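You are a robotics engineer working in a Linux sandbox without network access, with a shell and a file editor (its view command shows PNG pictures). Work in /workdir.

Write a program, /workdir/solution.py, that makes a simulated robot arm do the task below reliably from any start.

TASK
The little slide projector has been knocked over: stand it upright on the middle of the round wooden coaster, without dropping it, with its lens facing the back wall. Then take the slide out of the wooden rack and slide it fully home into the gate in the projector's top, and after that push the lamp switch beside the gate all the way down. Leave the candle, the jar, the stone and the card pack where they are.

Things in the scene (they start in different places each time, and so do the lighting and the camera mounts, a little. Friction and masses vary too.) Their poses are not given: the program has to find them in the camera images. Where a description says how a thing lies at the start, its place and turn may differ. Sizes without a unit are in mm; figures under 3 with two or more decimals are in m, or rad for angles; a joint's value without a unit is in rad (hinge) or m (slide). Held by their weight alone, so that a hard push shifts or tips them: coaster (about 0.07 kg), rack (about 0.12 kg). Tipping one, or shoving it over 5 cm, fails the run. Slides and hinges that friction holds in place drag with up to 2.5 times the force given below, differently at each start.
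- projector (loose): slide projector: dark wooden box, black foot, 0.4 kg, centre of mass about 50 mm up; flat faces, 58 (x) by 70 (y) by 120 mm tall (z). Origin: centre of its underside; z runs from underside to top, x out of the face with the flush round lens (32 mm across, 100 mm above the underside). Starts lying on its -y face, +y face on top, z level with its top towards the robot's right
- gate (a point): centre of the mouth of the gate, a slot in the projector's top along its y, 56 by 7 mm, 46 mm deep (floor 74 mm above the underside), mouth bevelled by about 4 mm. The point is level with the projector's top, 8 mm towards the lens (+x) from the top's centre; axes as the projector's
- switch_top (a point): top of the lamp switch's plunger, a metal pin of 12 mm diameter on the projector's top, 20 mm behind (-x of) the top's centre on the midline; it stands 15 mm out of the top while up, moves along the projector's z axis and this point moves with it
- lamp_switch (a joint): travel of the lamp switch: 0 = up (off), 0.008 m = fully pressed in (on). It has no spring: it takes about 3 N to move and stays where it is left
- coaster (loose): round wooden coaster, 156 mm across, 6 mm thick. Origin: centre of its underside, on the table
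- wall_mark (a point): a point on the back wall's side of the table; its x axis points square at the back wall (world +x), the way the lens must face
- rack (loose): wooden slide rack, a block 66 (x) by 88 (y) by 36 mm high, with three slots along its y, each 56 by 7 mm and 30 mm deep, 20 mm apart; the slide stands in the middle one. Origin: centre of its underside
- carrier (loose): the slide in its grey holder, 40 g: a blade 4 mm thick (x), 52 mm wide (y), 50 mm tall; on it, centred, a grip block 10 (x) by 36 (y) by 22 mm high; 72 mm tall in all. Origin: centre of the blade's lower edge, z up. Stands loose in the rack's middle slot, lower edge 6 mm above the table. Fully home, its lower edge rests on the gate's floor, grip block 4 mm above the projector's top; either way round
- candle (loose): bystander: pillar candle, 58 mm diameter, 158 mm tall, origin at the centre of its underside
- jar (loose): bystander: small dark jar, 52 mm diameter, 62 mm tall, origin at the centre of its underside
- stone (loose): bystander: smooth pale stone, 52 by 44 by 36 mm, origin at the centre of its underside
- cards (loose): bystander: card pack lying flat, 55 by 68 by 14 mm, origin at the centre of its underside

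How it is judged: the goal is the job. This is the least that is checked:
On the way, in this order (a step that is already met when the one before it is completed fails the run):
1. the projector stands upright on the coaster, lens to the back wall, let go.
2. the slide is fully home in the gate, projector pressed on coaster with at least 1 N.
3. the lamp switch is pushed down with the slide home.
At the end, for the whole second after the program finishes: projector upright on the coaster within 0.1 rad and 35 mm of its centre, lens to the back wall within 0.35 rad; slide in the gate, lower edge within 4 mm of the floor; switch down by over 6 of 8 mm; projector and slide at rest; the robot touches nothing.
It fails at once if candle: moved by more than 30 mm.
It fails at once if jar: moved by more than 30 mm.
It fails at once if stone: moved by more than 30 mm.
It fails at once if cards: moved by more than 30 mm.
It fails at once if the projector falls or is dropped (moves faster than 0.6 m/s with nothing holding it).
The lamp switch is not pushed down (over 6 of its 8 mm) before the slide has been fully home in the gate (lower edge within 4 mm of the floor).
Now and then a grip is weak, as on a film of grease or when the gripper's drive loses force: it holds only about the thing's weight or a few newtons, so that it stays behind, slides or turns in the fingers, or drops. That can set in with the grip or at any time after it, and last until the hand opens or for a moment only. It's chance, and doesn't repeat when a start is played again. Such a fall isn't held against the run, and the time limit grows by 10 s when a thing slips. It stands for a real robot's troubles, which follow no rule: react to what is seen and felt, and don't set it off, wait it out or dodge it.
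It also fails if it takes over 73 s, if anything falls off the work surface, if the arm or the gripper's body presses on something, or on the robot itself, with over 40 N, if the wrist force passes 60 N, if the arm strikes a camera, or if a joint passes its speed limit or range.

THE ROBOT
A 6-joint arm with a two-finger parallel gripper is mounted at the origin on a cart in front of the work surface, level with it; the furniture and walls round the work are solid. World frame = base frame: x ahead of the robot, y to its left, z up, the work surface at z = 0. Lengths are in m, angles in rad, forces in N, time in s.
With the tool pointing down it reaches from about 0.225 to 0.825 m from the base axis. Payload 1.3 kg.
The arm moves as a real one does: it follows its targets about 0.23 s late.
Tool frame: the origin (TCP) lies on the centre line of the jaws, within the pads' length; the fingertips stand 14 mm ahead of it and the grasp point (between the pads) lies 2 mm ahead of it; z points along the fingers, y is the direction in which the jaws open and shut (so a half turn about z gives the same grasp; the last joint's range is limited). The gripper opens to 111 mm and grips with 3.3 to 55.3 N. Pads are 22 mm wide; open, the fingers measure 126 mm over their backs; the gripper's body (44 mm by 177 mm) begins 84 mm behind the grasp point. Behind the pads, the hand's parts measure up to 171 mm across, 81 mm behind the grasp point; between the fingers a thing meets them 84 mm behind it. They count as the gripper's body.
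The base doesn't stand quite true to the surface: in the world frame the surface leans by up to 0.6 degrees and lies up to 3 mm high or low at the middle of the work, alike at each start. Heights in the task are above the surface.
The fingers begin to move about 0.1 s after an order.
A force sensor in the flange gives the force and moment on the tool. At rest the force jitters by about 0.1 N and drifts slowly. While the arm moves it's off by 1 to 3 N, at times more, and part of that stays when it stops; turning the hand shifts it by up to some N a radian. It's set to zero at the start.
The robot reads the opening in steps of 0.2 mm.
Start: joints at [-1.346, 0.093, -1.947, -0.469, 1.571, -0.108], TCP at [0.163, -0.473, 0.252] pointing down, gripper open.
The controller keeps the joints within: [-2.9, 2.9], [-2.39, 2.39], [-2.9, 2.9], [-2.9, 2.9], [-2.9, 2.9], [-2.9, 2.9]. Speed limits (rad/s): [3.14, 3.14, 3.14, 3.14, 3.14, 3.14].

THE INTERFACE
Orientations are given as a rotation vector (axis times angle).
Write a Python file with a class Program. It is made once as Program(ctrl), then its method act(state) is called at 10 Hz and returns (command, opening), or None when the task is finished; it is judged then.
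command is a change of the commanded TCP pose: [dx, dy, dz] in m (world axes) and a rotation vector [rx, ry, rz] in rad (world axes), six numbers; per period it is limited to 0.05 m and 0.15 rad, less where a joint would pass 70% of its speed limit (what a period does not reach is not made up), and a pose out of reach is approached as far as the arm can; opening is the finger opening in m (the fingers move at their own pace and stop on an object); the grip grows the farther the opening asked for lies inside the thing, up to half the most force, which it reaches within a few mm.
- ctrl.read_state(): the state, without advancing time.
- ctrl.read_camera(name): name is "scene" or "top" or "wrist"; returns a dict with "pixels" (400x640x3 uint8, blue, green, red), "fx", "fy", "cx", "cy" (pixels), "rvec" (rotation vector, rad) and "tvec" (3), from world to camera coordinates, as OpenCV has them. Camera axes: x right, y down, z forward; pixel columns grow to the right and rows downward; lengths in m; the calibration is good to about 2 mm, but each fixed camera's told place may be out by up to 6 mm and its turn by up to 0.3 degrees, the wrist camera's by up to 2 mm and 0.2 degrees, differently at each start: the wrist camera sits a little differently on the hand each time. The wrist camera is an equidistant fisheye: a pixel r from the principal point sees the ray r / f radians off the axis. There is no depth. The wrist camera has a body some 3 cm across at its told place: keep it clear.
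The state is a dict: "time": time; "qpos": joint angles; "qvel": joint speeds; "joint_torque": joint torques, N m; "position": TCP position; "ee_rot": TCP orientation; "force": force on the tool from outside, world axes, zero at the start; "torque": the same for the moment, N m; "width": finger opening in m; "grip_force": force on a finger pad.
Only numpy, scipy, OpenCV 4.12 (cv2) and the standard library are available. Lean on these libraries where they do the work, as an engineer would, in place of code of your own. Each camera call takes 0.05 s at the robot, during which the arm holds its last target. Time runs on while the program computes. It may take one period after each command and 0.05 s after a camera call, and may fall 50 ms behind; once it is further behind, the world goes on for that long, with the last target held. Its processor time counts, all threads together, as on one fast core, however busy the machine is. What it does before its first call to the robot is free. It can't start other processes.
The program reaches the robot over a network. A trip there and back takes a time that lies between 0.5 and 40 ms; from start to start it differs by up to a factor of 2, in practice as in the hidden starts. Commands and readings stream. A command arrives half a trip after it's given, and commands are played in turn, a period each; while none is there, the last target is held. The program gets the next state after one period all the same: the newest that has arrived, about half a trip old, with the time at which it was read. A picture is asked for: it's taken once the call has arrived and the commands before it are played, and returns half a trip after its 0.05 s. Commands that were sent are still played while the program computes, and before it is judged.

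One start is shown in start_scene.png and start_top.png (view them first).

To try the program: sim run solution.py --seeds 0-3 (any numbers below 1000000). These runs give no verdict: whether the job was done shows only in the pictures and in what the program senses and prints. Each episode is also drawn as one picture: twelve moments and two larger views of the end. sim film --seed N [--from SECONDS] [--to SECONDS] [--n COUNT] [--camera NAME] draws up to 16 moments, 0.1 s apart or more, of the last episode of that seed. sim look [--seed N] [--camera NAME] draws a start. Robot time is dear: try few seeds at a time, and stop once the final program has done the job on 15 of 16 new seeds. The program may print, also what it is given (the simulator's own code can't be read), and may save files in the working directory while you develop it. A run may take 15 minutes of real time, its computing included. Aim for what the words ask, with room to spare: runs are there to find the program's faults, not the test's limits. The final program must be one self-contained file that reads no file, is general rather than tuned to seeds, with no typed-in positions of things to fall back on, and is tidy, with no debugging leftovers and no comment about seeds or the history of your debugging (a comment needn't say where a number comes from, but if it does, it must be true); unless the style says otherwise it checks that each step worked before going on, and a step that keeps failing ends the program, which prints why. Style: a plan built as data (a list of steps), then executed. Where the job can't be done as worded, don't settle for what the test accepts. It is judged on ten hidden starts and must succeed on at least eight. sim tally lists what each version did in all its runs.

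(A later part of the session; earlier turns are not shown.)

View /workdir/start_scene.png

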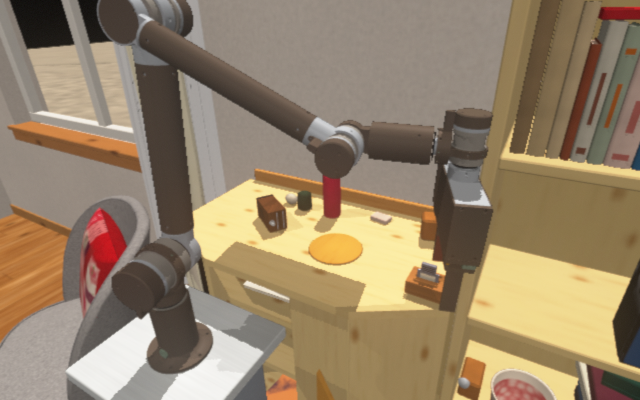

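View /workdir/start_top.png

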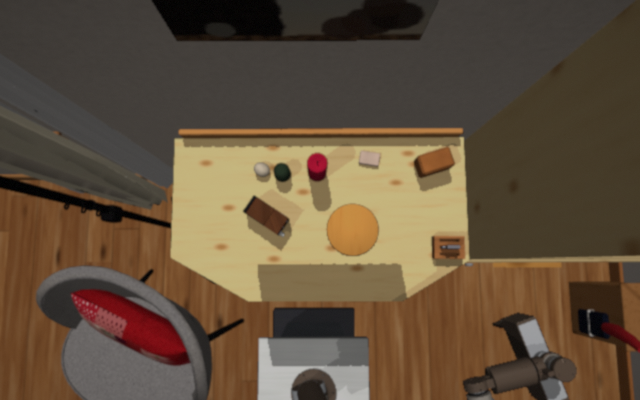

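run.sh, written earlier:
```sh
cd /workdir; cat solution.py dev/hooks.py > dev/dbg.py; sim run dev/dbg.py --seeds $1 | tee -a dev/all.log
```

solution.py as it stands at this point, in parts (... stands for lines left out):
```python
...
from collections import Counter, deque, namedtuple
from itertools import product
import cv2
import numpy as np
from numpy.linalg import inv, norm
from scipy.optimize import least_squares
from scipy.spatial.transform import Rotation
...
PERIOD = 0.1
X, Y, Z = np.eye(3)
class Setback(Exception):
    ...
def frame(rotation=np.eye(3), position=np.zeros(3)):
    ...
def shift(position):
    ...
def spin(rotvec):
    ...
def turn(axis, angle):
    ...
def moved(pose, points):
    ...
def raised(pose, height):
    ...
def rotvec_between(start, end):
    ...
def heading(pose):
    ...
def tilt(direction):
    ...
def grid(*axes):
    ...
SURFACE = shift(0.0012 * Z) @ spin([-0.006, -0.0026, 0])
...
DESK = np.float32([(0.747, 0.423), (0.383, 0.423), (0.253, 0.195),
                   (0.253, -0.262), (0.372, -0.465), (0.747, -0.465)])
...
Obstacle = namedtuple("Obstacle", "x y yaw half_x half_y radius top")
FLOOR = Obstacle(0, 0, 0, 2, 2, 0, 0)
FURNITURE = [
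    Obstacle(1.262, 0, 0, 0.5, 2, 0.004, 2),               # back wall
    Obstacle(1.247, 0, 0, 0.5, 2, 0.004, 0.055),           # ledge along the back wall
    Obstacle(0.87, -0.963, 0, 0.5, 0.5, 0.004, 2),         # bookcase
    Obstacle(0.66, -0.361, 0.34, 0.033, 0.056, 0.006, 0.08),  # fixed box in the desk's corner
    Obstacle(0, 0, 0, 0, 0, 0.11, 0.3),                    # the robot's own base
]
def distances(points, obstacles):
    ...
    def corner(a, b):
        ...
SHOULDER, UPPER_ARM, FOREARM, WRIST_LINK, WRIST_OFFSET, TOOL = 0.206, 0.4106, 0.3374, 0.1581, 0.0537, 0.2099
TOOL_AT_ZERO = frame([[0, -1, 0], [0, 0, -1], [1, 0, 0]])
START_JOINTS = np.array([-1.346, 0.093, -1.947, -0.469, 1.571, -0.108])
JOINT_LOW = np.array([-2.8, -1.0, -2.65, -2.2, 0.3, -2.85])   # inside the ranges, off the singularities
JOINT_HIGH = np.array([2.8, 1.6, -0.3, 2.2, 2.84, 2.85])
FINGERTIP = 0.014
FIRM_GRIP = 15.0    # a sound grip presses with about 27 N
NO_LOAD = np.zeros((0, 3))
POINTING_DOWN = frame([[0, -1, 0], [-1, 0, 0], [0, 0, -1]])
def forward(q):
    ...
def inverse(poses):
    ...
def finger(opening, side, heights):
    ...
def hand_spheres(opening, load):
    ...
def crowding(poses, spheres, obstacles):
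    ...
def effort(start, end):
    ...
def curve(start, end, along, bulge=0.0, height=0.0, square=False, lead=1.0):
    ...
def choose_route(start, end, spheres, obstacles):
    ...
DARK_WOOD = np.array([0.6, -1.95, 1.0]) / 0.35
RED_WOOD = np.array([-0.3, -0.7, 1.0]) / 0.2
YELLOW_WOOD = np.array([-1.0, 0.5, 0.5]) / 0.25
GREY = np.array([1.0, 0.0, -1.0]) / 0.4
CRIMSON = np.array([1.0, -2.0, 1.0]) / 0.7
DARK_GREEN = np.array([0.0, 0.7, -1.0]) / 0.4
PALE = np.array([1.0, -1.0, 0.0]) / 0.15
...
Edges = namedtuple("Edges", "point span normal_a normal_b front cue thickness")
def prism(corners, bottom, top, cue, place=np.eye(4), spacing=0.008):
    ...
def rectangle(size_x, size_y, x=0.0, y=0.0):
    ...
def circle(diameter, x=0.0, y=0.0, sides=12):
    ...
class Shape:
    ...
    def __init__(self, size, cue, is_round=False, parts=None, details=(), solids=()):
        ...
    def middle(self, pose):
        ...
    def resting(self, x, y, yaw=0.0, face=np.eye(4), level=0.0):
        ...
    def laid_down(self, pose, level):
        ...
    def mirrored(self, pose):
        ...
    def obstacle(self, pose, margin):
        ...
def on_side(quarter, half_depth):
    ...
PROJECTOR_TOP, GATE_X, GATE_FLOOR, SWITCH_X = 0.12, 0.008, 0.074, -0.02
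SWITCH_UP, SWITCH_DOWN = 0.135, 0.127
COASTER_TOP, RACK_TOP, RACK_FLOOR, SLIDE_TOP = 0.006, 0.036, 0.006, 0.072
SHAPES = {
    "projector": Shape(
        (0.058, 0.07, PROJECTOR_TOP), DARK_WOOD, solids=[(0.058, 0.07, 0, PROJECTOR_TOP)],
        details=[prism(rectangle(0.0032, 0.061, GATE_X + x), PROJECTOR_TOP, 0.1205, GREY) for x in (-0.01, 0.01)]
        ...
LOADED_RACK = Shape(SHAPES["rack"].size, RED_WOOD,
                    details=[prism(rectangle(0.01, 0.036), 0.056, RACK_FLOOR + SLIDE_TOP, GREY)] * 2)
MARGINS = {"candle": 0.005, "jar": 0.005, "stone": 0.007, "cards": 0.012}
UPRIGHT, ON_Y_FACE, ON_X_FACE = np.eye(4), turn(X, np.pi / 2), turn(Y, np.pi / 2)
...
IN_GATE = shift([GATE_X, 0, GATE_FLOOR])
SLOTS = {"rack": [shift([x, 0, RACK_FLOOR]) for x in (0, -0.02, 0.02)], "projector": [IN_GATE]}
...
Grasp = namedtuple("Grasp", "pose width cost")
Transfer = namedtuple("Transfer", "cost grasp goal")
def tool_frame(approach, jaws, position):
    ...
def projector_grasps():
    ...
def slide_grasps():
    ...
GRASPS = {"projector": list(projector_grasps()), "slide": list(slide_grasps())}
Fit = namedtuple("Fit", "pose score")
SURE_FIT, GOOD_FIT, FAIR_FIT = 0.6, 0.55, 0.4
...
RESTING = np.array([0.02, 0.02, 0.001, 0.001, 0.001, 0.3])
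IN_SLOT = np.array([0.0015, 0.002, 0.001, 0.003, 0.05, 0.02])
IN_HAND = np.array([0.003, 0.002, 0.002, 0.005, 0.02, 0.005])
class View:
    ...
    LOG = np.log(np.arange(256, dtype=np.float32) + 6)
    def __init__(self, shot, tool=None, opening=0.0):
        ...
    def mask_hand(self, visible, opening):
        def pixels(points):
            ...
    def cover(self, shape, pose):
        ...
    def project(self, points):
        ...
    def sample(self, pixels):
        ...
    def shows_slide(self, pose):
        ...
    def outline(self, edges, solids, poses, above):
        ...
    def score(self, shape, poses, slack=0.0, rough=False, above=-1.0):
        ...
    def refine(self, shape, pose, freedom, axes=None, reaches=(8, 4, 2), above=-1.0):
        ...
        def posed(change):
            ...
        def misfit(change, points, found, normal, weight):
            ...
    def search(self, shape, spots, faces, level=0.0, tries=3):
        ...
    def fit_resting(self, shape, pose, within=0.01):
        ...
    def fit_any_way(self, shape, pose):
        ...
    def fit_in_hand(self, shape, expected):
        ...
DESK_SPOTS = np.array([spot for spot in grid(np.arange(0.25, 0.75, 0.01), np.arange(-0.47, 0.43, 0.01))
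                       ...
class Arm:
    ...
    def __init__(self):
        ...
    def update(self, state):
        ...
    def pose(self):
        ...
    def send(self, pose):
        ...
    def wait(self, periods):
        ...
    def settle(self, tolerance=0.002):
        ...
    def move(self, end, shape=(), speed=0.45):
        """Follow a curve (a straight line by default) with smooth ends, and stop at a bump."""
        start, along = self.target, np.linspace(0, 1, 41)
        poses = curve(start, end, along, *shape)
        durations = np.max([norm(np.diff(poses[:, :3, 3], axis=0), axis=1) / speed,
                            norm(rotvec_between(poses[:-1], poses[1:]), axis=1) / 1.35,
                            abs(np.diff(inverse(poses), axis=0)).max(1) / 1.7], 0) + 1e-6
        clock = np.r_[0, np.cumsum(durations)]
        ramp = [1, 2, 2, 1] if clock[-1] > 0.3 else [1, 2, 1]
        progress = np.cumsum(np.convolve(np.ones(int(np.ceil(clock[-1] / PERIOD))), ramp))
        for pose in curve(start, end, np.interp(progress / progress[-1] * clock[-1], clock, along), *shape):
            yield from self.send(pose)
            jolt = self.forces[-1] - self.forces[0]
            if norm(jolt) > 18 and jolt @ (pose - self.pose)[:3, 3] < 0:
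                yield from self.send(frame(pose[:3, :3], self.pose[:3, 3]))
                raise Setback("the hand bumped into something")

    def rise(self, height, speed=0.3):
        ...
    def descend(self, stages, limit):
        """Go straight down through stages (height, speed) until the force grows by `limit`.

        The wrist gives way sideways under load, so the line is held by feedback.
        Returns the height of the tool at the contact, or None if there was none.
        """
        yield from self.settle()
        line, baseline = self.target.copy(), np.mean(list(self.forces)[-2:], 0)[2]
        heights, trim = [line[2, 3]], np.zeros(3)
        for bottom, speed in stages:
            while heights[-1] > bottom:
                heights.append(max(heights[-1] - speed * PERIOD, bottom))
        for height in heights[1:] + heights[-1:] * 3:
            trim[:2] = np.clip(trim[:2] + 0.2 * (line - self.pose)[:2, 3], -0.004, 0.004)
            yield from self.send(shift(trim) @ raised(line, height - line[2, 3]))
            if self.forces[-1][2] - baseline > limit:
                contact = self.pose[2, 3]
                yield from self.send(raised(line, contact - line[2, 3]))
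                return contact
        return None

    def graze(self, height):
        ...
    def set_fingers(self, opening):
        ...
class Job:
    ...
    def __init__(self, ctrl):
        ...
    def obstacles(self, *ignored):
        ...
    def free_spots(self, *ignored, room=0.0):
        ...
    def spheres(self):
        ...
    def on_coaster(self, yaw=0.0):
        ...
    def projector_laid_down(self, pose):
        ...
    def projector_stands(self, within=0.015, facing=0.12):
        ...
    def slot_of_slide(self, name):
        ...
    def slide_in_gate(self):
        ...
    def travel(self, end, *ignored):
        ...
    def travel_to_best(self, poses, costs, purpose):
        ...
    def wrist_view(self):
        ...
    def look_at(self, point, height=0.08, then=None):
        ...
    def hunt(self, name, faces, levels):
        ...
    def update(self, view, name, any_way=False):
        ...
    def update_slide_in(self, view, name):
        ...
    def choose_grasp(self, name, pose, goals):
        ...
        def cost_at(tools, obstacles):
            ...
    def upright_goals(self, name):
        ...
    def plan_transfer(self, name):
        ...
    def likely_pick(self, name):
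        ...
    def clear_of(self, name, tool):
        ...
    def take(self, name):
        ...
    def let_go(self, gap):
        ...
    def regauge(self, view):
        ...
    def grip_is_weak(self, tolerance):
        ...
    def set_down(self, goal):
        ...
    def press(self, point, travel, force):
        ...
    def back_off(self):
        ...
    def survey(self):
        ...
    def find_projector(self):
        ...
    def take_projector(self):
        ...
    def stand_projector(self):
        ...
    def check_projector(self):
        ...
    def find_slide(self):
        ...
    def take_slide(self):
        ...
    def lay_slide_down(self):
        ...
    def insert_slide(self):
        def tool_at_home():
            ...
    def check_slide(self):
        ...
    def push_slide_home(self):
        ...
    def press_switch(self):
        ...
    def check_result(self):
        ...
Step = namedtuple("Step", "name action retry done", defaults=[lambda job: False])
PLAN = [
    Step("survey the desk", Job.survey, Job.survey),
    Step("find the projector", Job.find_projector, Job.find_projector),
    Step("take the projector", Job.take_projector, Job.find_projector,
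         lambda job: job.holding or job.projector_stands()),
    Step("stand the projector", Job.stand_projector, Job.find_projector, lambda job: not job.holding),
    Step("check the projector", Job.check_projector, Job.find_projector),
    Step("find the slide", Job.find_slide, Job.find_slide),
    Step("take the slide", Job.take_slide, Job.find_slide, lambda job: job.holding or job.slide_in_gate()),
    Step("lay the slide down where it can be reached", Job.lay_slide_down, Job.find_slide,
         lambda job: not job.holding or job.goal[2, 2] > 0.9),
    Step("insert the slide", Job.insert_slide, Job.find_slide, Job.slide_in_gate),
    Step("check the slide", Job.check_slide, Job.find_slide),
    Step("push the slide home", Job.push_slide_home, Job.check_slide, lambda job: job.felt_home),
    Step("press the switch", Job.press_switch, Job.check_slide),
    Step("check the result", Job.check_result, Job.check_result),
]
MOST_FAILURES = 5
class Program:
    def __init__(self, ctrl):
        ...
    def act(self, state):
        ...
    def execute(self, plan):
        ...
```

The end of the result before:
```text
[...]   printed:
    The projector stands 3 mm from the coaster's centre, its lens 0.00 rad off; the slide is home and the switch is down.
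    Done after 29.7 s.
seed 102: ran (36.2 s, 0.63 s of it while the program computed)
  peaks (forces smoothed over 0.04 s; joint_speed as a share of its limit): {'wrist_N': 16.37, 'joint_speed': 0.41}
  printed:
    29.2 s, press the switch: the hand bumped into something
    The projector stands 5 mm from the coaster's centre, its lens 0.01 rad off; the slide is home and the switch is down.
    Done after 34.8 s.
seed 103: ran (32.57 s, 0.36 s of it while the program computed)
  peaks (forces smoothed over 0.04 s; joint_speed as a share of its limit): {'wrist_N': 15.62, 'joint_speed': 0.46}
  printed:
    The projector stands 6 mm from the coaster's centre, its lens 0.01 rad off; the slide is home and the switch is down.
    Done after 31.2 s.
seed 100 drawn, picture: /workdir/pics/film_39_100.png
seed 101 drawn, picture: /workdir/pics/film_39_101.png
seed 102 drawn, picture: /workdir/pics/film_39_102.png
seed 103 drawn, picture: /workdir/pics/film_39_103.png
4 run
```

```bash
cd /workdir; python3 - <<'E'
s=open('solution.py').read()
a='''                yield from self.send(raised(line, contact - line[2, 3]))
'''
assert s.count(a)==1
s=s.replace(a,a+'''                yield from self.wait(2)    # while the load comes off
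''')
open('solution.py','w').write(s)
E
sim film --seed 102 --from 27.9 --to 29.6 --n 6 --camera scene; sim run solution.py --seeds 200-203
```

View /workdir/pics/part_5_102.png

```text
picture: /workdir/pics/part_5_102.png
seed 200: ran (32.59 s, 0.33 s of it while the program computed)
  peaks (forces smoothed over 0.04 s; joint_speed as a share of its limit): {'wrist_N': 14.95, 'joint_speed': 0.46}
  printed:
    The projector stands 7 mm from the coaster's centre, its lens 0.05 rad off; the slide is home and the switch is down.
    Done after 31.2 s.
seed 201: ran (35.08 s, 0.41 s of it while the program computed)
  peaks (forces smoothed over 0.04 s; joint_speed as a share of its limit): {'wrist_N': 14.16, 'joint_speed': 0.39}
  printed:
    The projector stands 10 mm from the coaster's centre, its lens 0.06 rad off; the slide is home and the switch is down.
    Done after 33.7 s.
seed 202: ran (31.73 s, 0.43 s of it while the program computed)
  peaks (forces smoothed over 0.04 s; joint_speed as a share of its limit): {'wrist_N': 16.19, 'joint_speed': 0.45}
  printed:
    The projector stands 3 mm from the coaster's centre, its lens 0.01 rad off; the slide is home and the switch is down.
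    Done after 30.4 s.
seed 203: ran (32.52 s, 0.42 s of it while the program computed)
  peaks (forces smoothed over 0.04 s; joint_speed as a share of its limit): {'wrist_N': 15.67, 'joint_speed': 0.49}
  printed:
    The projector stands 4 mm from the coaster's centre, its lens 0.06 rad off; the slide is home and the switch is down.
    Done after 31.1 s.
seed 200 drawn, picture: /workdir/pics/film_43_200.png
seed 201 drawn, picture: /workdir/pics/film_43_201.png
seed 202 drawn, picture: /workdir/pics/film_43_202.png
seed 203 drawn, picture: /workdir/pics/film_43_203.png
4 run
```

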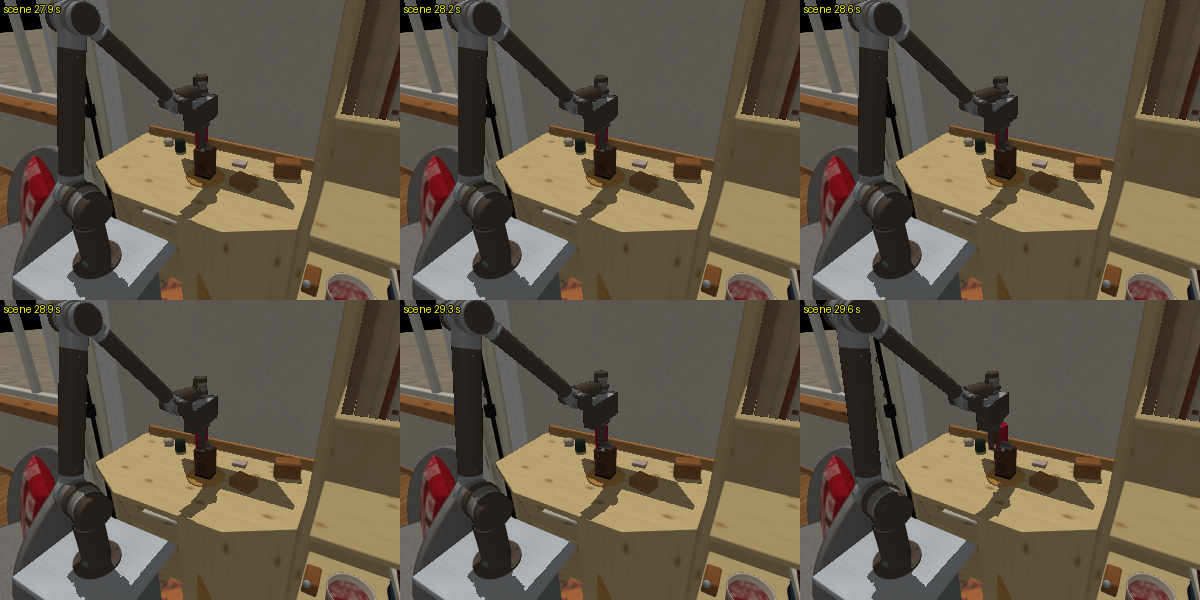

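```bash
cd /workdir; bash dev/run.sh 201
```

```text
seed 201: ran (32.21 s, 0.23 s of it while the program computed)
  peaks (forces smoothed over 0.04 s; joint_speed as a share of its limit): {'wrist_N': 14.19, 'joint_speed': 0.39}
  printed:
      0.0 survey the desk
    ID 03688
      0.0 find the projector
      2.6   v1 fit_an projector 0.66 [488.5 293.   35.7] yaw 5.9 tilt 89.6
      2.6 take the projector
      7.8   v2 hand projector 0.84 [ 1.2  1.7 -0.5] [ 1.1  0.1 -0.1]
      7.8 stand the projector
     10.0   v3 hand projector 0.85 [-0.4  0.6 -0.3] [ 0.6  0.  -0.2]
     11.9   contact 73.5 stages [80. 63.] [ 1.4 -0.4  5.3]
     13.2 check the projector
     14.3   v4 fit_an projector 0.88 [ 547.4 -158.6    9.6] yaw -1.6 tilt 0.4
     14.3   v4 fit_re coaster 0.91 [ 549.1 -161.6    3.6] yaw -8.0 tilt 0.4
     14.3 find the slide
     15.5   v5 fit_re rack 0.99 [ 544.4 -314.8    4.5] yaw 1.5 tilt 0.4
     15.5   v5 refine slide 0.99 [ 545.3 -315.1   10.3] yaw 1.8 tilt 1.0
     15.5 take the slide
     18.6   v6 hand slide 0.88 [ 0.4  0.6 -0.6] [-0.3 -0.1 -0. ]
     19.0 insert the slide
     20.8   v7 hand slide 0.90 [-0.2  0.2 -1.4] [ 0.6 -0.  -0. ]
     20.8   v7 fit_re projector 0.76 [ 548.1 -157.8    9.6] yaw -0.5 tilt 0.4
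          err x [ 1.   0.5  0.3 -0.1 -0.2 -0.1  0.   0.1  0.2  0.1  0.1  0.   0.2 -0.1 -0.3  0.5  2.   2. ]
          err y [-0.8 -0.5 -0.5 -0.3 -0.3  0.2  0.5  0.6  0.5  0.5  0.5  0.6  0.5 -0.5 -1.1 -1.3 -1.8 -1.8]
          z     [211. 207. 206. 204. 201. 198. 195. 192. 186. 176. 167. 159. 156. 154. 151. 150. 150. 150.]
          fz    [0.  0.6 1.  0.6 0.8 0.8 0.6 0.5 1.1 0.5 0.6 0.1 0.6 0.1 0.4 2.7 8.  7.5]
     24.9   contact 149.9 stages [190. 158. 145.] [ 1.  -0.4  1.4]
     25.6 check the slide
     26.3   v8 fit_re projector 0.85 [ 547.6 -158.8    9.6] yaw -1.5 tilt 0.4
     26.3   v8 fit_re coaster 0.91 [ 550.2 -161.6    3.6] yaw -10.0 tilt 0.4
     26.3   v8 refine slide 0.87 [ 556.5 -159.4   83.4] yaw -1.2 tilt 3.1
     26.3 press the switch
     29.7   contact 150.2 stages [162.5 138.5] [ 2.8 -0.9  0.3]
     30.1 check the result
     30.8   v9 fit_re projector 0.86 [ 544.8 -155.7    9.6] yaw -3.7 tilt 0.4
     30.8   v9 fit_re coaster 0.86 [ 552.6 -161.8    3.6] yaw -20.6 tilt 0.4
     30.8   v9 refine slide 0.83 [ 552.9 -156.4   83.4] yaw -3.5 tilt 2.4
    The projector stands 10 mm from the coaster's centre, its lens 0.06 rad off; the slide is home and the switch is down.
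    Done after 30.8 s.
seed 201 drawn, picture: /workdir/pics/film_44_201.png
1 run
```

```bash
cd /workdir; python3 - <<'E'
s=open('solution.py').read()
s=s.replace('''                yield from self.wait(2)    # while the load comes off
''','')
a='''            jolt = self.forces[-1] - self.forces[0]
'''
assert s.count(a)==1
s=s.replace(a,a+'''            jolt[2] = max(jolt[2], 0)    # a drop is only the load coming off after a push
''')
open('solution.py','w').write(s)
E
sim run solution.py --seeds 300-305 | grep -v drawn
```

```text
seed 300: ran (31.43 s, 0.32 s of it while the program computed)
  peaks (forces smoothed over 0.04 s; joint_speed as a share of its limit): {'wrist_N': 16.3, 'joint_speed': 0.41}
  printed:
    The projector stands 2 mm from the coaster's centre, its lens 0.00 rad off; the slide is home and the switch is down.
    Done after 30.1 s.
seed 301: ran (54.05 s, 3.66 s of it while the program computed)
  peaks (forces smoothed over 0.04 s; joint_speed as a share of its limit): {'wrist_N': 7.03, 'joint_speed': 0.47}
  printed:
    8.1 s, take the projector: it slipped out of the fingers
    22.6 s, check the projector: the projector is not where it was seen
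    28.6 s, find the projector: the projector is not where it was seen
    34.5 s, find the projector: the projector is not where it was seen
    40.4 s, find the projector: the projector is not where it was seen
    46.6 s, find the projector: the projector is not where it was seen
    52.7 s, find the projector: the projector is not where it was seen
    Giving up: 'find the projector' failed 5 times.
seed 302: stopped at 73.00 s: out of time (73.0 s, 1.77 s of it while the program computed)
  peaks (forces smoothed over 0.04 s; joint_speed as a share of its limit): {'wrist_N': 16.87, 'joint_speed': 0.51}
  printed:
    24.6 s, insert the slide: the slide caught on the gate's rim
    28.3 s, insert the slide: the slide caught on the gate's rim
    32.2 s, insert the slide: the slide caught on the gate's rim
    38.6 s, check the slide: the slide is not in the gate
    49.4 s, take the slide: the grip gave, so the slide was put back
    60.3 s, take the slide: the grip gave, so the slide was put back
    71.1 s, take the slide: the grip gave, so the slide was put back
seed 303: ran (31.55 s, 0.28 s of it while the program computed)
  peaks (forces smoothed over 0.04 s; joint_speed as a share of its limit): {'wrist_N': 14.38, 'joint_speed': 0.45}
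  printed:
    The projector stands 4 mm from the coaster's centre, its lens 0.02 rad off; the slide is home and the switch is down.
    Done after 30.2 s.
seed 304: ran (35.11 s, 0.64 s of it while the program computed)
  peaks (forces smoothed over 0.04 s; joint_speed as a share of its limit): {'wrist_N': 16.06, 'joint_speed': 0.44}
  printed:
    The projector stands 2 mm from the coaster's centre, its lens 0.01 rad off; the slide is home and the switch is down.
    Done after 33.7 s.
seed 305: ran (49.92 s, 0.71 s of it while the program computed)
  peaks (forces smoothed over 0.04 s; joint_speed as a share of its limit): {'wrist_N': 16.2, 'joint_speed': 0.54}
  printed:
    15.7 s, check the projector: the projector does not yet stand on the coaster's middle, facing the wall
    The projector stands 3 mm from the coaster's centre, its lens 0.02 rad off; the slide is home and the switch is down.
    Done after 48.5 s.
6 run
```

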